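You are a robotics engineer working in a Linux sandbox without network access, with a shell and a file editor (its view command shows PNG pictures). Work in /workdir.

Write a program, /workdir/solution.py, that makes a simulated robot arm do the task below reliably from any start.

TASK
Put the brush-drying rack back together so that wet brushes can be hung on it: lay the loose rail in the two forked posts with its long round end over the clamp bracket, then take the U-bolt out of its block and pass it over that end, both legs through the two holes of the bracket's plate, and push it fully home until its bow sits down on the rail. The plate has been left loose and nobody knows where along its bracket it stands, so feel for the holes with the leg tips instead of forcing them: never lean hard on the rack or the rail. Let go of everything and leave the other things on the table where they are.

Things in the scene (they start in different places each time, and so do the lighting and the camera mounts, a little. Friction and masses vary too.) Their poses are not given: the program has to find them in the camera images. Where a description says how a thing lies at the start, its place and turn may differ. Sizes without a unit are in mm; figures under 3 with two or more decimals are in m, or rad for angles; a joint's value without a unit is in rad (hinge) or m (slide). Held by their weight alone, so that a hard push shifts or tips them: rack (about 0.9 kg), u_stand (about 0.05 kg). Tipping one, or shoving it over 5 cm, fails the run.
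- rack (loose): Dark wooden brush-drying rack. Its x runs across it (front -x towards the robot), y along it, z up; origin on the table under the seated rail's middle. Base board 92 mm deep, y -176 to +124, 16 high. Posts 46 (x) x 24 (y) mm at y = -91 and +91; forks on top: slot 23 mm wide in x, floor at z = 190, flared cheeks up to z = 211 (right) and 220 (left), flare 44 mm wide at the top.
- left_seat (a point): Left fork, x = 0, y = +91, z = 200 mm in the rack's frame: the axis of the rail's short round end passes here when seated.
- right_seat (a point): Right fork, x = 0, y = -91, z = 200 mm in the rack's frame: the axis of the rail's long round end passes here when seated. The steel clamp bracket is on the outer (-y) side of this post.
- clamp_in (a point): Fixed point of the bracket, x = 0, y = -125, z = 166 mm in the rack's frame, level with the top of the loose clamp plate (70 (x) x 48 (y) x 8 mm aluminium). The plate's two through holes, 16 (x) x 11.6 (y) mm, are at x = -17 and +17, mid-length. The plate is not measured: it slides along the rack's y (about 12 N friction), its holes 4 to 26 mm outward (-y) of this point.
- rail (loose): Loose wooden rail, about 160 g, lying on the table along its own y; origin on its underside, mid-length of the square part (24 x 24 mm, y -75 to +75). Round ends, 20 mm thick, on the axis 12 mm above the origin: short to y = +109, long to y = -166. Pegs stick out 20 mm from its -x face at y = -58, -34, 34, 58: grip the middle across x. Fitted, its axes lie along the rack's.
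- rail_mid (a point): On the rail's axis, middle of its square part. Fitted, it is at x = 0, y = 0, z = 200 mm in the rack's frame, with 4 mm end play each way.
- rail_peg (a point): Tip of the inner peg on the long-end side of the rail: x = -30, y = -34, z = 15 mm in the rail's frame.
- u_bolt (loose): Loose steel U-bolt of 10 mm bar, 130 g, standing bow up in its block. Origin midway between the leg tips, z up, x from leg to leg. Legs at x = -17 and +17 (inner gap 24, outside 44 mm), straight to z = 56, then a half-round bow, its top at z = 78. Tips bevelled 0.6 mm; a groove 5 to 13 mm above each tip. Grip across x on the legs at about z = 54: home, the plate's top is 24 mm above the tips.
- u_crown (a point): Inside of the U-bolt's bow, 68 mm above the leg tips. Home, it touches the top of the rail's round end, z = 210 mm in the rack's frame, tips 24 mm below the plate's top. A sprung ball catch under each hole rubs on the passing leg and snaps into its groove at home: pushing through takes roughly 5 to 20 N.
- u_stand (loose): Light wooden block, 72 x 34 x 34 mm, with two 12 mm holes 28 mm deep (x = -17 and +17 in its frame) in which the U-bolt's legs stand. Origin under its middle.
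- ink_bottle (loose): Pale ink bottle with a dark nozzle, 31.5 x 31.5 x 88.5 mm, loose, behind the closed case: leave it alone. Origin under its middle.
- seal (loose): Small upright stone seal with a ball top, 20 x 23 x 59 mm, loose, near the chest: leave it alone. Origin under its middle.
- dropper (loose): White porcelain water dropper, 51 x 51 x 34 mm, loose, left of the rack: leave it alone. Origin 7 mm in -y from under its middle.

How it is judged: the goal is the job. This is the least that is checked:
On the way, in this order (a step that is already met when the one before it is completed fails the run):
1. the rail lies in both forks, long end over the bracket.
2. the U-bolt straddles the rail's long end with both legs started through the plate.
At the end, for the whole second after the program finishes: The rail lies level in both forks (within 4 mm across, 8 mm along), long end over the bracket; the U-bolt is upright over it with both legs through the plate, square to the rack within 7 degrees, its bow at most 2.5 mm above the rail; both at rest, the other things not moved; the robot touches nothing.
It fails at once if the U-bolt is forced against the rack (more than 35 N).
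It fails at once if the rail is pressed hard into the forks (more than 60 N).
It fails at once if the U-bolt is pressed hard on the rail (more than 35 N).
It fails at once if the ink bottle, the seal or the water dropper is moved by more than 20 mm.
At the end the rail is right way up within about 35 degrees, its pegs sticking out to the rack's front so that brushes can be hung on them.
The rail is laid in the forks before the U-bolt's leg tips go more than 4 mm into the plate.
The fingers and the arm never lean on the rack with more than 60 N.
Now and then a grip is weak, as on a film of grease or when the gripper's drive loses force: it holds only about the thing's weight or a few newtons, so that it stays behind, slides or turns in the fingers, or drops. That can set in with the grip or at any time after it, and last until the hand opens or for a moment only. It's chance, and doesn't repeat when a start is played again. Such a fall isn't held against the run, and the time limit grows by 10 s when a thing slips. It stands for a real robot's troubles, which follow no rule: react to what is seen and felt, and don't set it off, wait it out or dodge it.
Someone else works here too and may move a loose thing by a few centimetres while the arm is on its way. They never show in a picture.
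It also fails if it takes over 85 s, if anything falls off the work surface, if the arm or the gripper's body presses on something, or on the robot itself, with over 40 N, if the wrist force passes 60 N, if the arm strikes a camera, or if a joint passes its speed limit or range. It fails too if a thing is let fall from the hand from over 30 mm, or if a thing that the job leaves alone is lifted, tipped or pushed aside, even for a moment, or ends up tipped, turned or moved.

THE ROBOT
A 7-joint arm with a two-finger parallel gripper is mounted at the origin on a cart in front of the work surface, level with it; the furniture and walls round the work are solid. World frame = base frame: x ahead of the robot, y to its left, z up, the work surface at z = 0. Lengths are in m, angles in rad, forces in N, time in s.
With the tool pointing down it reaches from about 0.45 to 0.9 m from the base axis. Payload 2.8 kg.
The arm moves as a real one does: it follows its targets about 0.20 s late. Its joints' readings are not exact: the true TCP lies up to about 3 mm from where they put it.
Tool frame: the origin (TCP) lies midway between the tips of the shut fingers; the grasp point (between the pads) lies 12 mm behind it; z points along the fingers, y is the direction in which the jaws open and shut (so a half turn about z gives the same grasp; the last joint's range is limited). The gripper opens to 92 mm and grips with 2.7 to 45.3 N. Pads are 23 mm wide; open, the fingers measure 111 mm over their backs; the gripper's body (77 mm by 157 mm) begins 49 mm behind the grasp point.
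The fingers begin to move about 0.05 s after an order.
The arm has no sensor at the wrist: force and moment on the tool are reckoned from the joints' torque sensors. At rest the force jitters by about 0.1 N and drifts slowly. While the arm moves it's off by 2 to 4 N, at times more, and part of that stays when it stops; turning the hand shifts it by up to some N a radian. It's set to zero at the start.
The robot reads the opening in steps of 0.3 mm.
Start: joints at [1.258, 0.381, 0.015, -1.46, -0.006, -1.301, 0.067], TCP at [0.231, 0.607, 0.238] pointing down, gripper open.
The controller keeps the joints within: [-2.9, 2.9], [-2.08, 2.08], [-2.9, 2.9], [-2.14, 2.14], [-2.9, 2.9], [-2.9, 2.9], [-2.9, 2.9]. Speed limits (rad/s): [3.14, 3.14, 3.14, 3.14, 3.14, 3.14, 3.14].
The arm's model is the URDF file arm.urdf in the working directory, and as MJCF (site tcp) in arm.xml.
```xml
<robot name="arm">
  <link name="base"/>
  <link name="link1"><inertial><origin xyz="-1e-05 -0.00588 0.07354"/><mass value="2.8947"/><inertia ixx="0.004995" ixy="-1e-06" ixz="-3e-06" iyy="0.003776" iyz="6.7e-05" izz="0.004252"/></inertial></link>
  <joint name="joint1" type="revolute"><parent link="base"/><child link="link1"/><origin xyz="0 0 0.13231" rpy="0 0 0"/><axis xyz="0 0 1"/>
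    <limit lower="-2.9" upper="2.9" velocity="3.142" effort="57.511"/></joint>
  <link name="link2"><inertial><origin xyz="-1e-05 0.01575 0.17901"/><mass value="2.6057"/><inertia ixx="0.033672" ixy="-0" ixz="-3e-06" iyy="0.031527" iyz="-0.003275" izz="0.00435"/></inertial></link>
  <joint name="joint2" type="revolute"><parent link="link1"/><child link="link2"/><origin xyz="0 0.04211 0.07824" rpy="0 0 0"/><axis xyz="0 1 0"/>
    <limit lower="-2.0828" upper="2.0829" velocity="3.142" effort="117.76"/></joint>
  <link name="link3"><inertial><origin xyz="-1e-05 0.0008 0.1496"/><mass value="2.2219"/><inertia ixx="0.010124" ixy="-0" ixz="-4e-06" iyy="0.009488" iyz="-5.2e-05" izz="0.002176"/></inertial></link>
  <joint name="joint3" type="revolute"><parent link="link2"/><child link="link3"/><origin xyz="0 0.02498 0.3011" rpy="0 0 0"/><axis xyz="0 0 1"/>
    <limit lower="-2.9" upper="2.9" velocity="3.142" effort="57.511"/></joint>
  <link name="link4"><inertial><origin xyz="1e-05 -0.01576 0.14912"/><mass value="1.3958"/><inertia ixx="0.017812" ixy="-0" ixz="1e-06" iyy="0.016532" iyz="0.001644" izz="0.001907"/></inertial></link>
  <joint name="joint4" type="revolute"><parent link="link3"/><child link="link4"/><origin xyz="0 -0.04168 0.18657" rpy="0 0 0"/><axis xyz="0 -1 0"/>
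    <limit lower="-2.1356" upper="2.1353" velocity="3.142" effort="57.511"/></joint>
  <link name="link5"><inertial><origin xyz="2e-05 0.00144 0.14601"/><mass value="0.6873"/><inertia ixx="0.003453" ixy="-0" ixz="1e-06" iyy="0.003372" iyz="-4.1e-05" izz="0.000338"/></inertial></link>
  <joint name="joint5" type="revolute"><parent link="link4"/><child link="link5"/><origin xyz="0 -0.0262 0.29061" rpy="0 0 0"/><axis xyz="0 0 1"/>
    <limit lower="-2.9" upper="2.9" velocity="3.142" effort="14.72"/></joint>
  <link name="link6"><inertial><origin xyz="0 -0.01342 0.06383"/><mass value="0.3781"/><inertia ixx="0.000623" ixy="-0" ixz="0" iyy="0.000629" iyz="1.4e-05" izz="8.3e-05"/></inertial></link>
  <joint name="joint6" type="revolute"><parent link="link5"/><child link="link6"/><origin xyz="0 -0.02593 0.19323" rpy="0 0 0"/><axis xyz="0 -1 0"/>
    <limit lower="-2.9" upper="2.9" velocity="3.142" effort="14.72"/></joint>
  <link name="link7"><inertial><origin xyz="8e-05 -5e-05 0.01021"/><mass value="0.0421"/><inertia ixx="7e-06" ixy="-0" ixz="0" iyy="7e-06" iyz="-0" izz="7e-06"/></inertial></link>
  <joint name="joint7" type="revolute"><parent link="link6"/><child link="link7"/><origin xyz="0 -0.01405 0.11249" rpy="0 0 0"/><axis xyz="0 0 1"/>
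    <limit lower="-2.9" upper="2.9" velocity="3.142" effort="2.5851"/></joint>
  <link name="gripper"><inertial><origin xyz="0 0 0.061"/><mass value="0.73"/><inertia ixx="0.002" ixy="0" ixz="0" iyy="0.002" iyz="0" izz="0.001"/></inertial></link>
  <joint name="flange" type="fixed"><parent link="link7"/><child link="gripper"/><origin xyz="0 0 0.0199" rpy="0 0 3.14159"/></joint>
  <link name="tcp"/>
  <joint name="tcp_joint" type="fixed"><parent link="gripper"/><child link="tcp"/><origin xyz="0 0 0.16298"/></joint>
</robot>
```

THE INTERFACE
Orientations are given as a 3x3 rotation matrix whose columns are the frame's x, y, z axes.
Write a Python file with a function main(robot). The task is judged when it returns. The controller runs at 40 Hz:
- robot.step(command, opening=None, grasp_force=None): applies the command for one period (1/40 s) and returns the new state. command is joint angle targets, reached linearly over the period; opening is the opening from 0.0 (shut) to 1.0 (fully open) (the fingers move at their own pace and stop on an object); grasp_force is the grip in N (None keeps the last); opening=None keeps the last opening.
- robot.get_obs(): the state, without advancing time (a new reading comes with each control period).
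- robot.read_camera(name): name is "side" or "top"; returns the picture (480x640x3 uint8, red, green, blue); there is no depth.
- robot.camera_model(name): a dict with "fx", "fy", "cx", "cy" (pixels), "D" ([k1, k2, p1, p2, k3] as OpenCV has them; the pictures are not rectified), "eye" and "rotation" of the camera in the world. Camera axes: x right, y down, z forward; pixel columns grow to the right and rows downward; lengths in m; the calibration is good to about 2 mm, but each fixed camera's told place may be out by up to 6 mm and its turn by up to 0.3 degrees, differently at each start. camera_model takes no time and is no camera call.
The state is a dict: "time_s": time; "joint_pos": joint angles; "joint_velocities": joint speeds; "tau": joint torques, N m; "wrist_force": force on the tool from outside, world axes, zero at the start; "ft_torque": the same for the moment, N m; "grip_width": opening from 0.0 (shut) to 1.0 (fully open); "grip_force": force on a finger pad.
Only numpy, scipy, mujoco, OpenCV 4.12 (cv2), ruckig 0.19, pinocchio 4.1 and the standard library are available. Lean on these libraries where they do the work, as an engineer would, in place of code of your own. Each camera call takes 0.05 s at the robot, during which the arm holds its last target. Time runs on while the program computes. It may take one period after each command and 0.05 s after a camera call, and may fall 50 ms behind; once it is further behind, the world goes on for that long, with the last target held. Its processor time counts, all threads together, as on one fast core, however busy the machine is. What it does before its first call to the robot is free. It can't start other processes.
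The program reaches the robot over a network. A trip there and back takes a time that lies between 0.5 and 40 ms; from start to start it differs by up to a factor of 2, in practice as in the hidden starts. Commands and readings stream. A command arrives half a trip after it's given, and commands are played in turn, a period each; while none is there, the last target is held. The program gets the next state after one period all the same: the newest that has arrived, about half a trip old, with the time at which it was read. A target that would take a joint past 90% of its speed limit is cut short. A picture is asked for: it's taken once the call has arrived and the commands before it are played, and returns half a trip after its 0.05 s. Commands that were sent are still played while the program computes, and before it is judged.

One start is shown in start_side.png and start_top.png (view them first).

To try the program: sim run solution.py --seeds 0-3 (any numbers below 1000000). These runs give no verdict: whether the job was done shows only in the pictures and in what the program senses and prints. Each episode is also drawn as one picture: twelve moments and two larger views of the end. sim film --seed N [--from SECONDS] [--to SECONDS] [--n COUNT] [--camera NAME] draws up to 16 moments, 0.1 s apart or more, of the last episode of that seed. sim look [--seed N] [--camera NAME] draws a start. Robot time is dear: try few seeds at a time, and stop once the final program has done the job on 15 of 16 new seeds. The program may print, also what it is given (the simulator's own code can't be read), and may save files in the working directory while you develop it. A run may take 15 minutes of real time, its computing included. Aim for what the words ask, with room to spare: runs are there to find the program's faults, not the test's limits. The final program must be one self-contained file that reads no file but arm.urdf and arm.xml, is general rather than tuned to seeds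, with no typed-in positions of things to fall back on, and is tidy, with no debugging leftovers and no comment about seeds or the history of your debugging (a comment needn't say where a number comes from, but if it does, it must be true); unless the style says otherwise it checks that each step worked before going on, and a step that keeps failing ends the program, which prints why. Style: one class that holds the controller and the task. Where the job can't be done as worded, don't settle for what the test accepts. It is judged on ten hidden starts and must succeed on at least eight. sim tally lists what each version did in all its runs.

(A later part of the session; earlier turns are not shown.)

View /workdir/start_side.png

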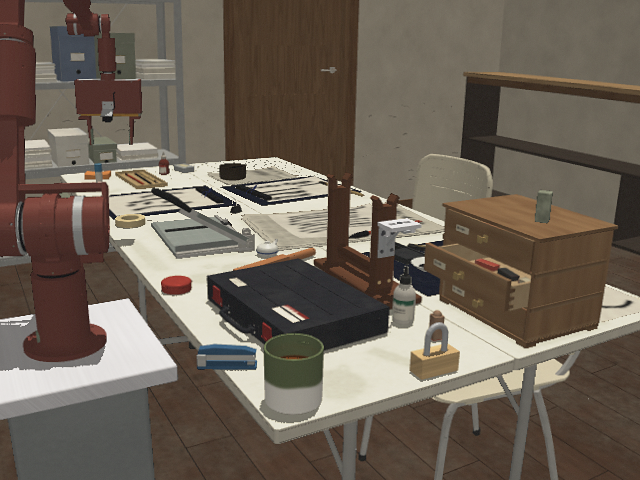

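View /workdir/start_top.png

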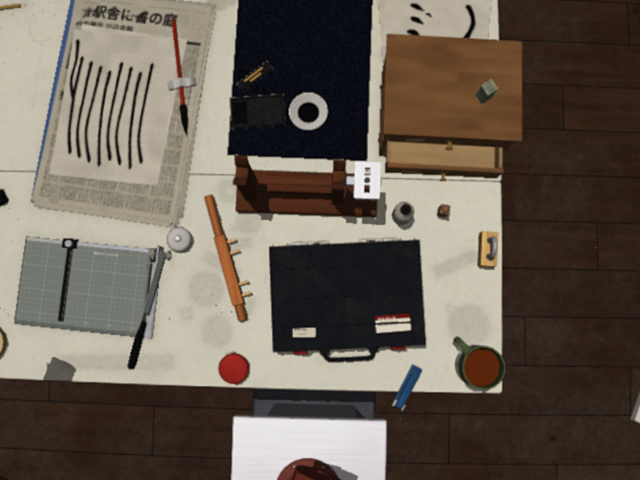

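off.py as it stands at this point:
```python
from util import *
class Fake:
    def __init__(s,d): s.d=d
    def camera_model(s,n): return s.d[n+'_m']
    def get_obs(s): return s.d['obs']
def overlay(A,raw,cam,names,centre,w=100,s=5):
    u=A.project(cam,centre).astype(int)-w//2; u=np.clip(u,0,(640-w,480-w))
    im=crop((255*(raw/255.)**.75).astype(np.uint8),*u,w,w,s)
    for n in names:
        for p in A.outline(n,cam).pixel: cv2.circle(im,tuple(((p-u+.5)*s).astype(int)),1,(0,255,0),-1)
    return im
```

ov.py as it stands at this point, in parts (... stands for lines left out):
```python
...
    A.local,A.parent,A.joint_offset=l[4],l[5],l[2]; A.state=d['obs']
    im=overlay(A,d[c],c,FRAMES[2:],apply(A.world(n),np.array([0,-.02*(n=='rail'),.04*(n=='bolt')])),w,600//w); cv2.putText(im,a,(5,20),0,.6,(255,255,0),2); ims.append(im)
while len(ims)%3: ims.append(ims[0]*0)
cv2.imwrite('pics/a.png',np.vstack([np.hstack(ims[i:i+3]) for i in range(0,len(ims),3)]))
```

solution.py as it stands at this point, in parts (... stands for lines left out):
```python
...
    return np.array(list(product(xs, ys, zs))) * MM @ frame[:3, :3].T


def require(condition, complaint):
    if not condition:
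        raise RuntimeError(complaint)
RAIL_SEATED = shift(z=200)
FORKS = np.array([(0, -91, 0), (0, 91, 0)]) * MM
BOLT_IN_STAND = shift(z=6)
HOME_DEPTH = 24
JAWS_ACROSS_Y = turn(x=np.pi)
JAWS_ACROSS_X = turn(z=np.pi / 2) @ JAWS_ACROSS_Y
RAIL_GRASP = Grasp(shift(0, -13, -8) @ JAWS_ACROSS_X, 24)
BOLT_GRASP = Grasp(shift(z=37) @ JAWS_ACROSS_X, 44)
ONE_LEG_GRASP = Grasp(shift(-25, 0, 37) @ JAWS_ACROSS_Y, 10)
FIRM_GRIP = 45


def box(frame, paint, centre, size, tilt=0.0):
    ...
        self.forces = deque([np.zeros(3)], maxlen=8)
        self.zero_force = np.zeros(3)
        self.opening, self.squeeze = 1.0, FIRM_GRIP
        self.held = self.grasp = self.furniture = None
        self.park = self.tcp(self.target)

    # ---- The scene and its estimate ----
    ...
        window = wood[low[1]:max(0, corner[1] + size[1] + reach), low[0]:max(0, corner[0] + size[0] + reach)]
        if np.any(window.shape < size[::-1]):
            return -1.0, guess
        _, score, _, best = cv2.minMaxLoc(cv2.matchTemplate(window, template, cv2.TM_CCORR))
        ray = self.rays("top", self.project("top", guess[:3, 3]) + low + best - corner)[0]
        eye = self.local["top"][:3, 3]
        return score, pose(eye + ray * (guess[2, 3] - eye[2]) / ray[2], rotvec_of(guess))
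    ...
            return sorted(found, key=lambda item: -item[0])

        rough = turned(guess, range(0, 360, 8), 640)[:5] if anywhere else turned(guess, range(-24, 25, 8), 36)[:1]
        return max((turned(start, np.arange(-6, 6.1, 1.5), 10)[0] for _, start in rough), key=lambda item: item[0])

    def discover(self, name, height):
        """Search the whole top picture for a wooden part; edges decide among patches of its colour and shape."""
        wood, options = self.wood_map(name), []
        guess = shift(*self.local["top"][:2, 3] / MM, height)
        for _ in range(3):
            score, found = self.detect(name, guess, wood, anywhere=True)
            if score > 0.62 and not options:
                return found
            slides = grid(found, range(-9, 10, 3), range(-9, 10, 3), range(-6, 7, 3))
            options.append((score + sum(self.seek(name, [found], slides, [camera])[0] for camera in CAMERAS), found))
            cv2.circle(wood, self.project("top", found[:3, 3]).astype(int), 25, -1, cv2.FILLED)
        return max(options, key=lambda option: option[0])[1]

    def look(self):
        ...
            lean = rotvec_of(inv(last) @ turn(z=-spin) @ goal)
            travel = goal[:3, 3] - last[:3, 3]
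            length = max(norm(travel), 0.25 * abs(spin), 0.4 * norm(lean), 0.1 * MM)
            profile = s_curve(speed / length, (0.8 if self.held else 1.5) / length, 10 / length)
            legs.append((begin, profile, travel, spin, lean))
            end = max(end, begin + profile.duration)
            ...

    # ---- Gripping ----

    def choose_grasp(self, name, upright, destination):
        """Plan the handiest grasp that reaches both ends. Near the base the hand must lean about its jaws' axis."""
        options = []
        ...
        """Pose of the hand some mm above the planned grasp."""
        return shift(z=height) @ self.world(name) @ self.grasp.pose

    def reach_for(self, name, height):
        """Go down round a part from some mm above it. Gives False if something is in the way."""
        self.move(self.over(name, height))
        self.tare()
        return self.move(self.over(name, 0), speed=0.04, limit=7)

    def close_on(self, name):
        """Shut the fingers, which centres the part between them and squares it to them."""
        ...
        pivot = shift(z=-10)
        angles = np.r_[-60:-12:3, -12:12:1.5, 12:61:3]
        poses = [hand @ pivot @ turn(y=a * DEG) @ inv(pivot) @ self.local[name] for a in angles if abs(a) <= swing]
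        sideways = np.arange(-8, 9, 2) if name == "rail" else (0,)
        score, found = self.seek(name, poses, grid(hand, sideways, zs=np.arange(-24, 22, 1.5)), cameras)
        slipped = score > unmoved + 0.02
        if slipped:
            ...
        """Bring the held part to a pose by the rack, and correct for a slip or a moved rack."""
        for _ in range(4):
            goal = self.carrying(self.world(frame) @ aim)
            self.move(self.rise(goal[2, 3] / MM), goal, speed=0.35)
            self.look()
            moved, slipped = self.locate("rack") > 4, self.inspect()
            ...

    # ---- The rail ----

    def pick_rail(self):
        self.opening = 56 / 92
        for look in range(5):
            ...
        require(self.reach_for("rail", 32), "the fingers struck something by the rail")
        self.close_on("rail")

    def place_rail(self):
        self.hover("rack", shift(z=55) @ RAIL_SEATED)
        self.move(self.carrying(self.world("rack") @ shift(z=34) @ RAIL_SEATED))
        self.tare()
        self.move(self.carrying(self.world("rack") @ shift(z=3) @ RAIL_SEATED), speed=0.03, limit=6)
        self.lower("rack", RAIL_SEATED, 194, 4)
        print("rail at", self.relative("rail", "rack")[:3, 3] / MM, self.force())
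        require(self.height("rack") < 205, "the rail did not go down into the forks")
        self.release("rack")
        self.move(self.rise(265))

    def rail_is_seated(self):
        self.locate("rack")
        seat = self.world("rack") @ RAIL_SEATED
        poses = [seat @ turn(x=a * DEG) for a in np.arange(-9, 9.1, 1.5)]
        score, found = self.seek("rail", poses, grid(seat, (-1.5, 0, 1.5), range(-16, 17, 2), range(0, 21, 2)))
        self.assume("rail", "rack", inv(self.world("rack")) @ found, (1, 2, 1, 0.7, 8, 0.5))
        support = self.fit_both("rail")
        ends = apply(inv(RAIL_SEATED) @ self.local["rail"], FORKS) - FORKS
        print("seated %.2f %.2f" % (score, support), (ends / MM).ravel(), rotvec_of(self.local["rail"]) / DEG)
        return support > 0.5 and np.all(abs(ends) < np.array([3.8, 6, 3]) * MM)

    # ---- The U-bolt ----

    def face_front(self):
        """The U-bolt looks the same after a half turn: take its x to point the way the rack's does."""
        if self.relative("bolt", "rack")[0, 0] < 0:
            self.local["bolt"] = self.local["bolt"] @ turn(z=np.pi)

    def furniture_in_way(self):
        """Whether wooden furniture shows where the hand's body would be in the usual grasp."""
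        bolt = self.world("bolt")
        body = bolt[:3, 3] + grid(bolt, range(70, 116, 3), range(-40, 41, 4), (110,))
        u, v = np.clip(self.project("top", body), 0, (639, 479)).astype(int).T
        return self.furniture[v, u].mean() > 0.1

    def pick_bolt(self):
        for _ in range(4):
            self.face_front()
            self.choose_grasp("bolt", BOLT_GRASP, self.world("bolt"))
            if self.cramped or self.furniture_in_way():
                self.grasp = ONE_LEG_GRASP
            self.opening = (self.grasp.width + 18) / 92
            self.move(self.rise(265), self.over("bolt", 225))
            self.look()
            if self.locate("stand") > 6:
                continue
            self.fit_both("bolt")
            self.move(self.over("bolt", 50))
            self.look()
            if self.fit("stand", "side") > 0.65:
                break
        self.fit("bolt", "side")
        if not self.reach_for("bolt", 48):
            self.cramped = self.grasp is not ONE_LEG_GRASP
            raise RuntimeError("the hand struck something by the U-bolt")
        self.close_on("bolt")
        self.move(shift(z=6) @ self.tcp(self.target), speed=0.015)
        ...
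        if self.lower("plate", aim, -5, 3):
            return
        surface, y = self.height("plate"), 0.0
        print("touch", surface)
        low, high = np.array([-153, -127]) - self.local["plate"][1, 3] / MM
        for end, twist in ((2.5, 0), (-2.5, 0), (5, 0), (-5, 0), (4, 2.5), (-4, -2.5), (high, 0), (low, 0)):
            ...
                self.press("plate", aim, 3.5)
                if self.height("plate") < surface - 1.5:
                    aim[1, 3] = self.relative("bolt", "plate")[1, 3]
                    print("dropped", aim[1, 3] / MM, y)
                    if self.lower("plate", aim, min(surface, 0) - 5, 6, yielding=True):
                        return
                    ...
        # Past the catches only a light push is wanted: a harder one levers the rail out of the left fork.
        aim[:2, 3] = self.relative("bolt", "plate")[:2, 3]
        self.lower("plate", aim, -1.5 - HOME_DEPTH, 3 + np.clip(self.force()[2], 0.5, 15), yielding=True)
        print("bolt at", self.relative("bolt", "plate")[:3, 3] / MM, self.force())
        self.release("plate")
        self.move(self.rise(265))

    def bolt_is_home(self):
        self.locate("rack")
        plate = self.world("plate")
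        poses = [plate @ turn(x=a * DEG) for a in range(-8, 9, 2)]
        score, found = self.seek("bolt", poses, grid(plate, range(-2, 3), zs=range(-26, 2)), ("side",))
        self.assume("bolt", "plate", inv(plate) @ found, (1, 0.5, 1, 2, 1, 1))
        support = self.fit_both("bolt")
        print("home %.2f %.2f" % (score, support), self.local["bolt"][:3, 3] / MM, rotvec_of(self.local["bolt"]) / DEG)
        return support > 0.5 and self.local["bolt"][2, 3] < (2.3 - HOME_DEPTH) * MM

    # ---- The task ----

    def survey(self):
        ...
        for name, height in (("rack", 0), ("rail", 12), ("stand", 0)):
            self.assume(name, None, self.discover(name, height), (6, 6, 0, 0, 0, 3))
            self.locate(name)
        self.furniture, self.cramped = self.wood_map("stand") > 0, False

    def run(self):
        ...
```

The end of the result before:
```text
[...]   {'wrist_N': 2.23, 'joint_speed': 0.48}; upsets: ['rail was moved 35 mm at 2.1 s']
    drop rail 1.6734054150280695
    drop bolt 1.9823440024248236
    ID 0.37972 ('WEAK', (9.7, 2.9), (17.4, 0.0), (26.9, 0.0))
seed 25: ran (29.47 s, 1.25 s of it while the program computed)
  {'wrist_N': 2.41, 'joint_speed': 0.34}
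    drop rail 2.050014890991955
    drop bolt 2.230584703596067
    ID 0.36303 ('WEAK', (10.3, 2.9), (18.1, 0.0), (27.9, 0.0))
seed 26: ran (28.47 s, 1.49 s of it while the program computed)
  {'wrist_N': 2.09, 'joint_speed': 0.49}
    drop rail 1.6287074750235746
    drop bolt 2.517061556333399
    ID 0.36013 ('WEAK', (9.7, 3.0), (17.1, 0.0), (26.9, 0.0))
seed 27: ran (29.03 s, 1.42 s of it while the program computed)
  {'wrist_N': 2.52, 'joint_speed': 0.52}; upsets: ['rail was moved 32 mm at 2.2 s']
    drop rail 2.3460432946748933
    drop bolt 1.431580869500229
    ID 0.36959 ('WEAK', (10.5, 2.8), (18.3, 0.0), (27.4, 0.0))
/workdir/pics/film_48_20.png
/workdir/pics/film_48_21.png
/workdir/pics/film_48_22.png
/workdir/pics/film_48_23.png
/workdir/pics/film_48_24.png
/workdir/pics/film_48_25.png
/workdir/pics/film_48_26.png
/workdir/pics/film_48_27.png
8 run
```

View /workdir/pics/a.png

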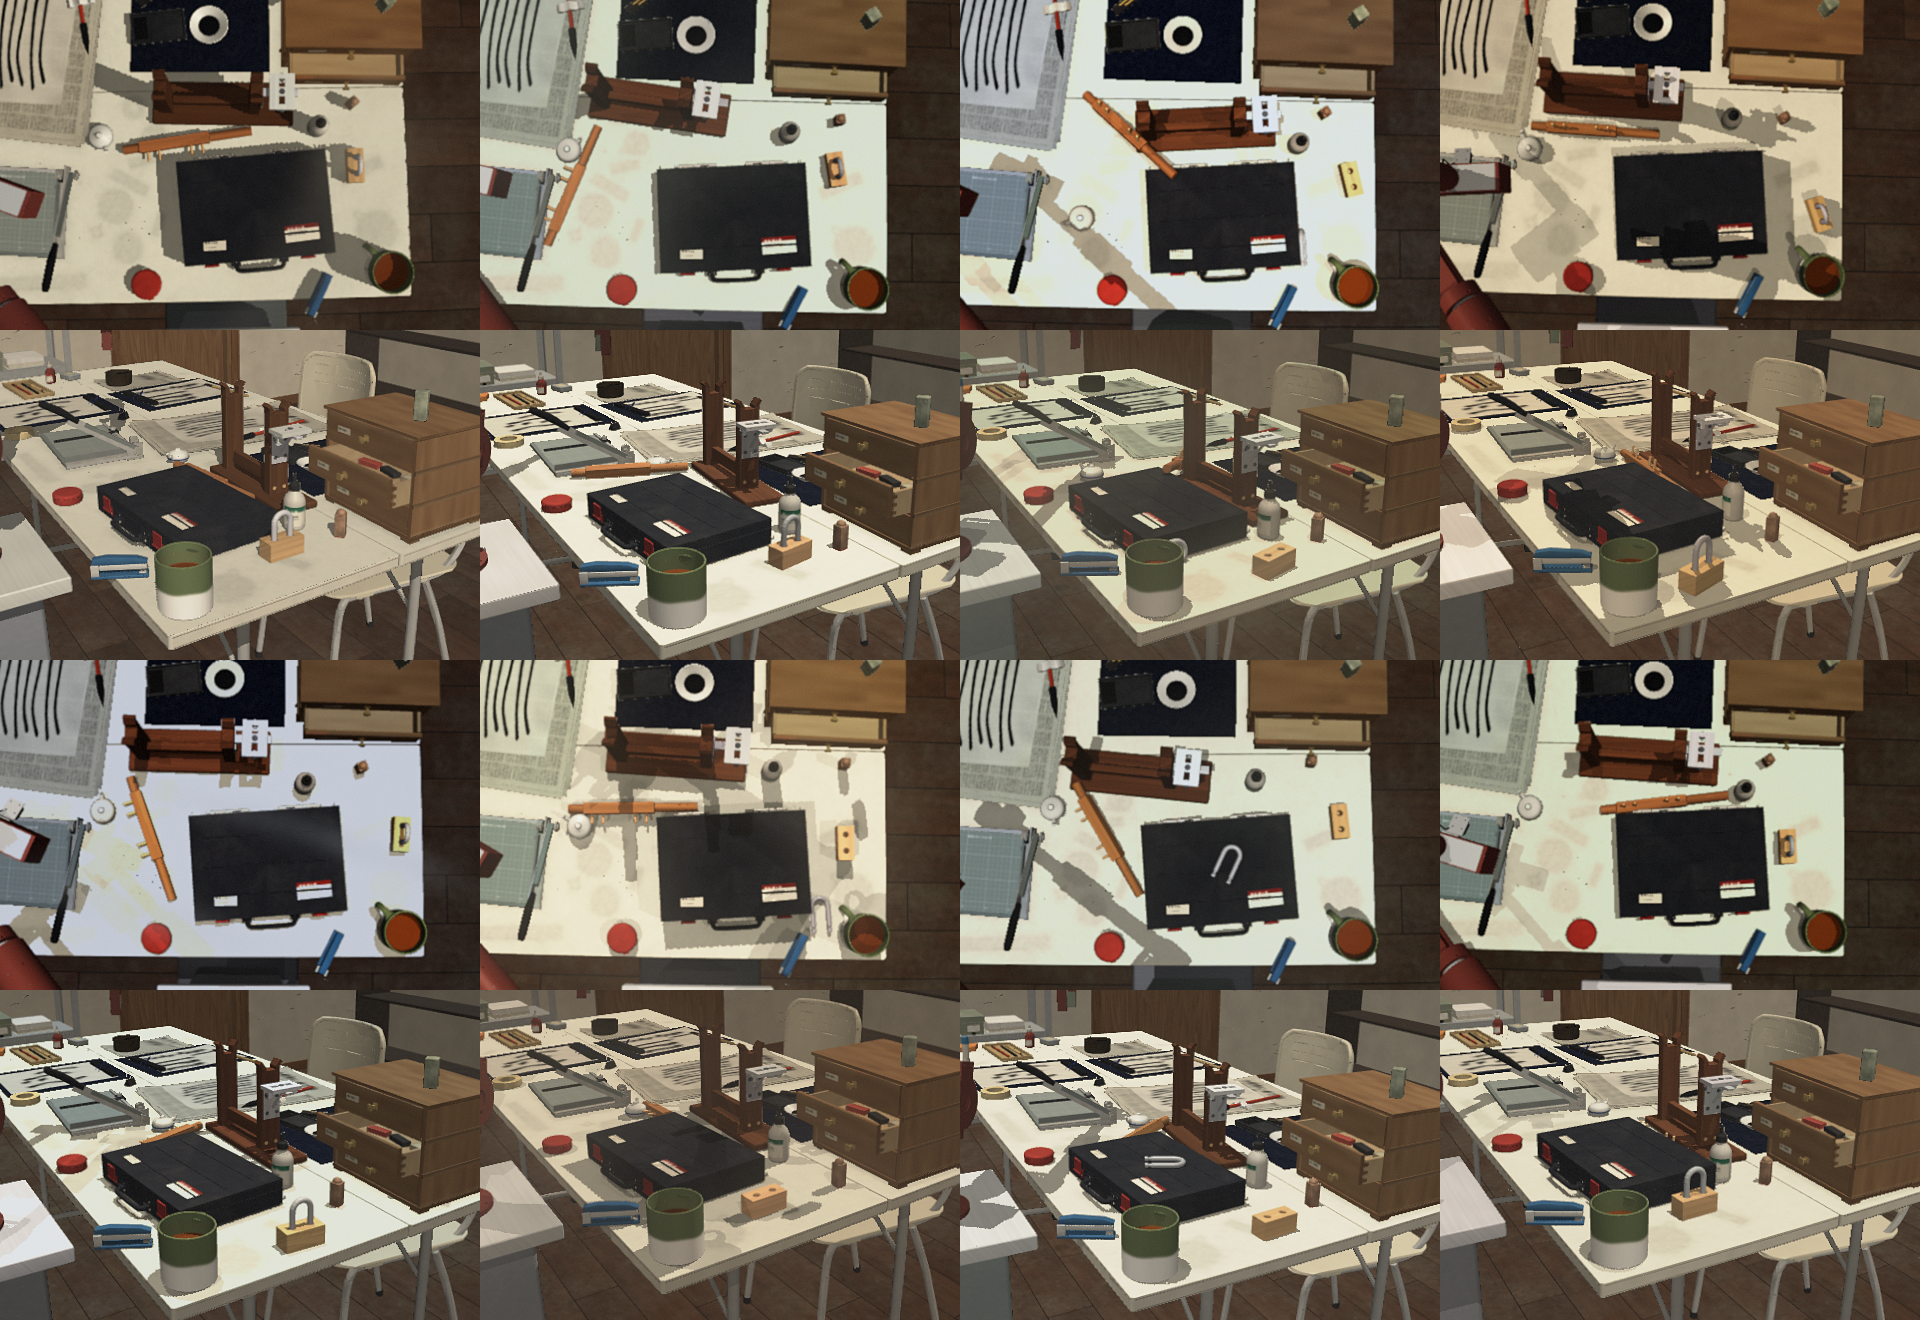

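```bash
cd /workdir; for s in 20 21 22 23 24 25 26 27; do cp data/r$s.pkl data/d$s.pkl; done; python - <<'E'
s=open('p1.py').read()
s=s.replace('''RAIL_GRASP = Grasp(shift(0, -13, -8) @ JAWS_ACROSS_X, 24)
''','''RAIL_GRASP = Grasp(shift(0, -10, -8) @ JAWS_ACROSS_X, 24)
RAIL_END_GRASPS = [Grasp(shift(0, y, -8) @ JAWS_ACROSS_X, 20) for y in (-124, -148)]
''')
s=s.replace('''FIRM_GRIP = 45''','''FIRM_GRIP = 45
ATTEMPTS = 4''')
s=s.replace("        self.held = self.grasp = self.furniture = None\n","        self.held, self.grasp = None, RAIL_GRASP\n        self.first_top = self.furniture = None\n        self.cramped = False\n")
s=s.replace('''    def discover(self, name, height):
        """Search the whole top picture for a wooden part; edges decide among patches of its colour and shape."""''','''    def discover(self, name, height, rolls=(0,)):
        """Search the whole top picture for a wooden part; edges decide among patches of its colour and shape."""''')
s=s.replace('''            score, found = self.detect(name, guess, wood, anywhere=True)
''','''            score, found = best(self.detect(name, guess @ turn(y=roll * DEG), wood, anywhere=True) for roll in rolls)
''').replace("max(options, key=lambda option: option[0])[1]","best(options)[1]").replace("return max((turned(start, np.arange(-6, 6.1, 1.5), 10)[0] for _, start in rough), key=lambda item: item[0])","return best(turned(start, np.arange(-6, 6.1, 1.5), 10)[0] for _, start in rough)")
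s=s.replace("_, score, _, best = cv2","_, score, _, peak = cv2").replace("low + best - corner","low + peak - corner")
s=s.replace('''def require(''','''def best(options):
    """The (score, value) pair with the highest score."""
    return max(options, key=lambda option: option[0])


def require(''')
open('p1.py','w').write(s)

s=open('p2.py').read()
s=s.replace('''            profile = s_curve(speed / length, (0.8 if self.held else 1.5) / length, 10 / length)''','''            lifting = self.held and abs(travel[2]) > length / 2
            profile = s_curve(speed / length, (0.8 if lifting else 1.5) / length, 10 / length)''')
s=s.replace("goal, speed=0.35)","goal, speed=0.4)")
a=s.index('    def choose_grasp'); b=s.index('    def over(')
s=s[:a]+'''    def clears_posts(self, hand):
        """Whether the hand's body and its camera can come down to a pose past the rack's posts."""
        rack = self.world("rack")
        posts = rack[:3, 3] + grid(rack, (-28, 0, 28), (-103, -79, 79, 103), range(20, 221, 20))
        x, y, z = apply(inv(hand), posts).T / MM
        return not np.any((x > -68) & (x < 32) & (abs(y) < 85) & (z < -55))

    def choose_grasp(self, name, grasps, destination):
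        """Plan the handiest grasp that reaches both ends. Near the base the hand must lean about its jaws' axis."""
        options, leans = [], np.array([0, 8, -8, 16, -16, -24, -32, -40]) * DEG
        for (rank, grasp), lean, flip in product(enumerate(grasps), leans, (0, np.pi)):
            hand = grasp.pose @ turn(z=flip) @ shift(z=-10 * abs(np.sin(lean))) @ turn(y=lean)
            ends = [self.solve(t @ hand, margin=0.05) for t in (self.world(name), destination)]
            if all(joints is not None for joints in ends) and self.clears_posts(self.world(name) @ hand):
                cost = 20 * rank + 10 * abs(lean) + abs(ends[0][6] - self.target[6])
                options.append((-cost, Grasp(hand, grasp.width)))
        require(options, f"the hand cannot get at the {name}")
        self.grasp = best(options)[1]

'''+s[b:]
s=s.replace('''        sideways = np.arange(-8, 9, 2) if name == "rail" else (0,)
        score, found = self.seek(name, poses, grid(hand, sideways, zs=np.arange(-24, 22, 1.5)), cameras)''','''        slides = (grid(hand, range(-12, 13, 3), zs=range(-36, 19, 2)) if name == "rail"
                  else grid(hand, zs=np.arange(-24, 25, 1.5)))
        score, found = self.seek(name, poses, slides, cameras)''')
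a=s.index('    def pick_rail'); b=s.index('    def place_rail')
s=s[:a]+'''    def find_rail(self):
        """Find the rail after it was lost. How high it lies is left to the fingers."""
        self.stand_back()
        if not self.rail_on_rack():
            self.assume("rail", None, self.discover("rail", 12, rolls=(0, 90, 180)), (4, 4, 0, 0, 0, 2))

    def pick_rail(self):
        self.opening = 56 / 92
        for look in range(5):
            upward = turn(y=-round(roll_of(self.world("rail")) / 90) * np.pi / 2)
            grasps = [Grasp(upward @ grasp.pose, grasp.width) for grasp in [RAIL_GRASP] + RAIL_END_GRASPS]
            self.choose_grasp("rail", grasps, self.world("rack") @ RAIL_SEATED @ inv(upward))
            if self.parent["rail"] == "rack":
                self.move(self.over("rail", 80))
                break
            height = 270 if distance(self.over("rail", 0), self.world("rack") @ shift(y=91)) < 170 else 120
            aside = turn(z=0.25) @ self.over("rail", height + 30)  # from here the arm hides none of the rail
            self.move(*([self.over("rail", height), self.over("rail", 70)] if look else [aside]))
            self.look()
            if self.locate("rail") < 6 and look:
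                break
        self.reach_for("rail", 68)
        self.close_on("rail")

'''+s[b:]
s=s.replace('''        return self.move(self.over(name, 0), speed=0.04, limit=7)
''','''        if self.move(self.over(name, 0), speed=0.045, limit=7):
            return True
        self.move(shift(z=2.5) @ self.world("hand"))
        return False
''')
a=s.index('    def place_rail'); b=s.index('    # ---- The U-bolt')
s=s[:a]+'''    def place_rail(self):
        """Lay the rail in the forks, the same face up as it was found."""
        seated = RAIL_SEATED @ turn(y=round(roll_of(self.world("rail")) / 90) * np.pi / 2)
        self.hover("rack", shift(z=55) @ seated)
        self.move(self.carrying(self.world("rack") @ shift(z=34) @ seated))
        self.tare()
        self.move(self.carrying(self.world("rack") @ shift(z=3) @ seated), speed=0.03, limit=6)
        self.lower("rack", seated, 194, 4)
        require(self.height("rack") < 205, "the rail did not go down into the forks")
        self.release("rack")
        self.move(self.rise(265))

    def rail_on_rack(self):
        """Look for the rail in or on the forks."""
        seat = self.world("rack") @ RAIL_SEATED
        poses = [seat @ turn(x=a * DEG) for a in np.arange(-9, 9.1, 1.5)]
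        found = self.seek("rail", poses, grid(seat, (-1.5, 1.5), range(-21, 22, 3), range(0, 21, 2)))[1]
        poses = [found @ turn(y=a * DEG) for a in range(0, 360, 10)]
        score, found = self.seek("rail", poses, grid(seat, (-1.5, 0, 1.5), (-2, 0, 2)))
        self.assume("rail", "rack", inv(self.world("rack")) @ found, (1, 2, 1, 0.7, 8, 0.5))
        return score > 0.54 and self.fit_both("rail") > 0.55

    def rail_in_forks(self):
        ends = apply(inv(RAIL_SEATED) @ self.local["rail"], FORKS) - FORKS
        return self.parent["rail"] == "rack" and np.all(abs(ends) < np.array([3.8, 6, 3]) * MM)

    def roll_rail(self):
        """Turn the seated rail's pegs towards the front, as far as the hand can swing about it."""
        roll = (roll_of(self.local["rail"]) + 135) % 360 - 135
        start = np.clip(75 - (75 - roll) % 90 if roll > 0 else (roll + 50) % 90 - 50, -30, 55)
        end = np.clip(start - roll, -30, 55)
        seat = self.world("rack") @ pose(self.local["rail"][:3, 3])
        grasp = shift(z=-6) @ JAWS_ACROSS_X @ turn(z=np.pi * (self.target[6] > 0))
        swing = [seat @ turn(y=a * DEG) @ grasp for a in np.linspace(start, end, 3)]
        self.opening = 52 / 92
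        self.move(shift(z=40) @ swing[0] @ shift(z=-50), swing[0] @ shift(z=-40))
        self.move(swing[0], speed=0.08)
        self.settle()
        self.fingers(0)
        self.move(*swing[1:])
        self.settle()
        self.fingers(52)
        self.move(swing[-1] @ shift(z=-50), seat @ grasp @ shift(z=-75))

    def rail_is_seated(self):
        for _ in range(4):
            self.look()
            self.locate("rack")
            if not (self.rail_on_rack() and self.rail_in_forks()):
                return False
            if abs(roll_of(self.local["rail"])) < 25:
                return True
            self.roll_rail()
        return False

'''+s[b:]
s=s.replace('''    def pick_bolt(self):
''','''    def find_bolt(self):
        """Find the U-bolt after it was lost: on the rack, in its block, or lying flat."""
        self.stand_back()
        if not (self.bolt_on_rack() or self.bolt_in_stand()):
            self.find_lying_bolt()

    def bolt_on_rack(self):
        """Look for the U-bolt astride the rail, in the holes or on the plate."""
        plate = self.world("plate")
        upright = [plate @ turn(x=a * DEG) for a in range(-10, 11, 2)]
        score, found = self.seek("bolt", upright, grid(plate, range(-2, 3), zs=range(-26, 2)), ["side"])
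        if score < 0.44:
            leaning = [plate @ turn(x=a * DEG) for a in range(-52, 53, 4)]
            score, found = self.seek("bolt", leaning, grid(plate, (-2, 0), range(-22, 23, 2), range(-4, 5, 2)))
        self.assume("bolt", "plate", inv(plate) @ found, (1, 0.5, 1, 2, 1, 1))
        return score > 0.42 and self.fit_both("bolt") > 0.6

    def bolt_in_stand(self):
        self.assume("bolt", "stand", BOLT_IN_STAND, (0.5, 0.5, 0, 1.5, 0, 1.5))
        self.locate("stand")
        return min(self.fit("bolt", camera) for camera in CAMERAS) > 0.55

    def find_lying_bolt(self):
        """Try the U-bolt lying flat wherever something grey has appeared since the first picture."""
        now = self.pictures["top"]
        appeared = (norm(now - self.first_top, axis=-1) > 0.1) & (np.ptp(now, axis=-1) < 0.3 * now.max(-1))
        appeared &= self.wood_map("stand") != 0
        appeared = cv2.morphologyEx(appeared.astype(np.uint8), cv2.MORPH_OPEN, np.ones((2, 2)))
        _, _, stats, centres = cv2.connectedComponentsWithStats(cv2.dilate(appeared, np.ones((5, 5))))
        eye, options = self.local["top"][:3, 3], []
        for patch in np.argsort(abs(np.log(stats[:, cv2.CC_STAT_AREA] / 900)))[:4]:
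            ray = self.rays("top", centres[patch])[0]
            ray /= ray[2]
            spot = pose(eye + ray * (5 * MM - eye[2]))
            poses = [spot @ turn(z=a * DEG) @ LYING for a in range(0, 360, 10)]
            found = self.seek("bolt", poses, grid(spot, range(-15, 16, 3), range(-15, 16, 3)), ["top"])[1]
            poses = [found @ inv(LYING) @ turn(z=a * DEG) @ LYING for a in range(-6, 7, 3)]
            slides = np.vstack([grid(spot, (-1.5, 0, 1.5), (-1.5, 0, 1.5)) + ray * z * MM for z in range(0, 70, 2)])
            found = self.seek("bolt", poses, slides)[1]
            self.assume("bolt", None, found, (1.5, 1.5, 1.5, 1, 2, 1))
            options.append((np.nan_to_num(self.fit("bolt", "top")), self.local["bolt"]))
        support, found = best(options)
        require(support > 0.6, "the U-bolt is not to be seen lying flat")
        self.assume("bolt", None, found, np.ones(6))

    def pick_bolt(self):
        {"stand": self.draw_bolt, "plate": self.regrip_bolt, None: self.scoop_bolt}[self.parent["bolt"]]()

    def regrip_bolt(self):
        self.choose_grasp("bolt", [BOLT_GRASP], self.world("plate"))
        self.opening = 62 / 92
        back = self.over("bolt", 0) @ shift(z=-50)
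        self.move(shift(z=60) @ back, back)
        self.tare()
        require(self.move(self.over("bolt", 0), speed=0.04, limit=7), "the hand struck something by the U-bolt")
        self.close_on("bolt")

    def scoop_bolt(self):
        """Pick up the lying U-bolt with the hand slanted halfway, so that it can be stood up over the plate."""
        options = []
        for slant, flip in product((45, 35, 55), (0, np.pi)):
            hand = shift(z=50) @ turn(x=-slant * DEG) @ JAWS_ACROSS_X @ turn(z=flip)
            corner = apply(hand, np.array([(-11.5, 0, 0), (11.5, 0, 0)]) * MM)[:, 1].min()
            hand = shift(y=-4.5 - corner / MM, z=-7) @ hand
            ends = [self.solve(t @ hand, margin=0.05) for t in (self.world("bolt"), self.world("plate") @ turn(z=np.pi))]
            camera_up = hand[1, 0] < 0
            if camera_up and all(q is not None and q[5] < -0.3 for q in ends) and self.clears_posts(self.world("bolt") @ hand):
                options.append(hand)
        require(options, "the hand cannot get at the U-bolt")
        self.grasp, self.opening = Grasp(options[0], BOLT_GRASP.width), 62 / 92
        self.move(self.over("bolt", 270), self.over("bolt", 30))
        self.reach_for("bolt", 20, speed=0.02)
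        self.close_on("bolt")
        self.local["bolt"] = self.local["bolt"] @ turn(z=np.pi)  # so that the hand slants away from the rail
        self.grasp = Grasp(turn(z=np.pi) @ self.grasp.pose, self.grasp.width)
        self.move(self.rise(290))

    def draw_bolt(self):
        """Take the U-bolt out of its block: by both legs, or by one where the hand has no room for that."""
''')
s=s.replace("def reach_for(self, name, height):","def reach_for(self, name, height, speed=0.045):").replace("speed=0.045, limit=7","speed=speed, limit=7")
s='\n'.join(l for l in s.split('\n') if not l.strip().startswith(('print("touch','print("dropped','print("bolt at')))
a=s.index('    def bolt_is_home'); b=s.index('    # ---- The task')
s=s[:a]+'''    def bolt_is_home(self):
        self.look()
        self.locate("rack")
        if not self.bolt_on_rack():
            return False
        bolt = self.local["bolt"]
        return bolt[2, 3] < (2.3 - HOME_DEPTH) * MM and norm(rotvec_of(bolt)) < 6 * DEG

'''+s[b:]
s=s[:s.index('        self.furniture, self.cramped =')]+'''        self.first_top, self.furniture = self.pictures["top"], self.wood_map("stand") > 0

    def install(self, part, find, pick, place, is_done):
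        """Pick and place a part until it is seen to be where it belongs."""
        for attempt in range(ATTEMPTS):
            try:
                if not self.held:
                    if attempt:
                        find()
                    pick()
                place()
                require(is_done(), f"the {part} is not where it belongs")
                return
            except RuntimeError as trouble:
                print(f"{self.state['time_s']:.1f} s: {trouble}")
        raise RuntimeError(f"the {part} could not be fitted in {ATTEMPTS} attempts")

    def run(self):
        try:
            self.survey()
            self.install("rail", self.find_rail, self.pick_rail, self.place_rail, self.rail_is_seated)
            self.install("U-bolt", self.find_bolt, self.pick_bolt, self.place_bolt, self.bolt_is_home)
            require(self.rail_on_rack() and self.rail_in_forks(), "the rail has left its seat under the U-bolt")
            print("The rail is seated and the U-bolt is home.")
        except RuntimeError as trouble:
            print(f"Giving up: {trouble}.")


def main(robot):
    RackAssembler(robot).run()
'''
open('p2.py','w').write(s)
s=open('p1.py').read()
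s=s.replace('''def unit(''','''def roll_of(t):
    """Turn about the frame's own y axis, in degrees from z up."""
    return np.arctan2(-t[2, 0], t[2, 2]) / DEG


def unit(''').replace("HOME_DEPTH = 24","LYING = turn(x=np.pi / 2) @ shift(z=-40)\nHOME_DEPTH = 24")
open('p1.py','w').write(s)
s=open('wrap.py').read()
s=s.replace('''def main''','''    def release(s,p):
        s.flush(); print('release',s.held,fmt(s.relative(s.held,p)),s.force()); super().release(p)
    def lower(s,f,aim,floor,*a,**k):
        r=super().lower(f,aim,floor,*a,**k)
        if f=='plate': s.msg.append('low%.0f:%d@%s'%(floor,r,fmt(s.relative(s.held,f))[1:3]))
        return r
    def rail_on_rack(s):
        r=super().rail_on_rack(); s.msg.append('RAIL %s %s'%(r,fmt(s.local['rail']))); return r
    def bolt_on_rack(s):
        r=super().bolt_on_rack(); s.msg.append('BOLT %s %s'%(r,fmt(s.local['bolt']))); return r
def main''').replace("[-200:]","[-600:]")
open('wrap.py','w').write(s)
E
cat p1.py p2.py > solution.py; cat solution.py wrap.py > dev.py
cat > t5.py <<'E'
from off import *; from dev import *; import time
ims=[]
for s in range(20,28):
    L,S=load(f'd{s}'); A=Dev(Fake(S[0])); d=S[-1]; A.local,A.parent,A.state,A.joint_offset,A.covariance=dict(d['local']),d['parent'],d['obs'],d['off'],d['cov'].copy(); A.pictures={c:white_balance(d[c]) for c in CAMERAS}; A.stand_back=lambda:A.locate('rack'); A.first_top=white_balance(S[0]['top']); A.target=d['obs']['joint_pos']
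    class Stop(Exception): pass
    def mv(*a,**k): raise Stop(fmt(A.grasp.pose))
    A.move=mv; print(s)
    for f,g,n in ((A.find_rail,A.pick_rail,'rail'),(A.find_bolt,A.pick_bolt,'bolt')):
        t=time.process_time()
        try:
            f()
            if n=='rail': A.locate(n)
            g()
        except (RuntimeError,Stop) as e: A.flush(); print('   ',n,A.parent[n],fmt(A.world(n))[:3],round(roll_of(A.world(n))),e,'%.1fs'%(time.process_time()-t))
    ims.append(overlay(A,d['top'],'top',['rail','bolt'],np.array([.45,-.02,0]),320,2))
cv2.imwrite('pics/a.png',np.vstack([np.hstack((ims+ims)[i*3:i*3+3]) for i in range(3)]))
E
OMP_NUM_THREADS=1 python t5.py
```

View /workdir/pics/a.png

```text
20
    [rack 0.78 d3] <rail 0.43> <rail 0.46> RAIL False [  -1.5    2.   202.     4.8 -129.7  -10.2] [rail 0.82 d198] [rail 0.81 d198] [rail 0.71 d198] [rail 0.82 d0]
    rail None [548.4  98.6  12. ] 0 [   0.  -124.    -8.  -127.3  127.3   -0. ] 1.2s
Traceback (most recent call last):
  File "/workdir/t5.py", line 13, in <module>
    g()
    ~^^
  File "/workdir/dev.py", line 926, in pick_bolt
    {"stand": self.draw_bolt, "plate": self.regrip_bolt, None: self.scoop_bolt}[self.parent["bolt"]]()
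    ~~~~~~~~~~~~~~~~~~~~~~~~~~~~~~~~~~~~~~~~~~~~~~~~~~~~~~~~~~~~~~~~~~~~~~~~~~~~~~~~~~~~~~~~~~~~~~~~^^
  File "/workdir/dev.py", line 961, in draw_bolt
    self.choose_grasp("bolt", BOLT_GRASP, self.world("bolt"))
    ~~~~~~~~~~~~~~~~~^^^^^^^^^^^^^^^^^^^^^^^^^^^^^^^^^^^^^^^^
  File "/workdir/dev.py", line 704, in choose_grasp
    hand = grasp.pose @ turn(z=flip) @ shift(z=-10 * abs(np.sin(lean))) @ turn(y=lean)
           ^^^^^^^^^^
AttributeError: 'numpy.ndarray' object has no attribute 'pose'
```

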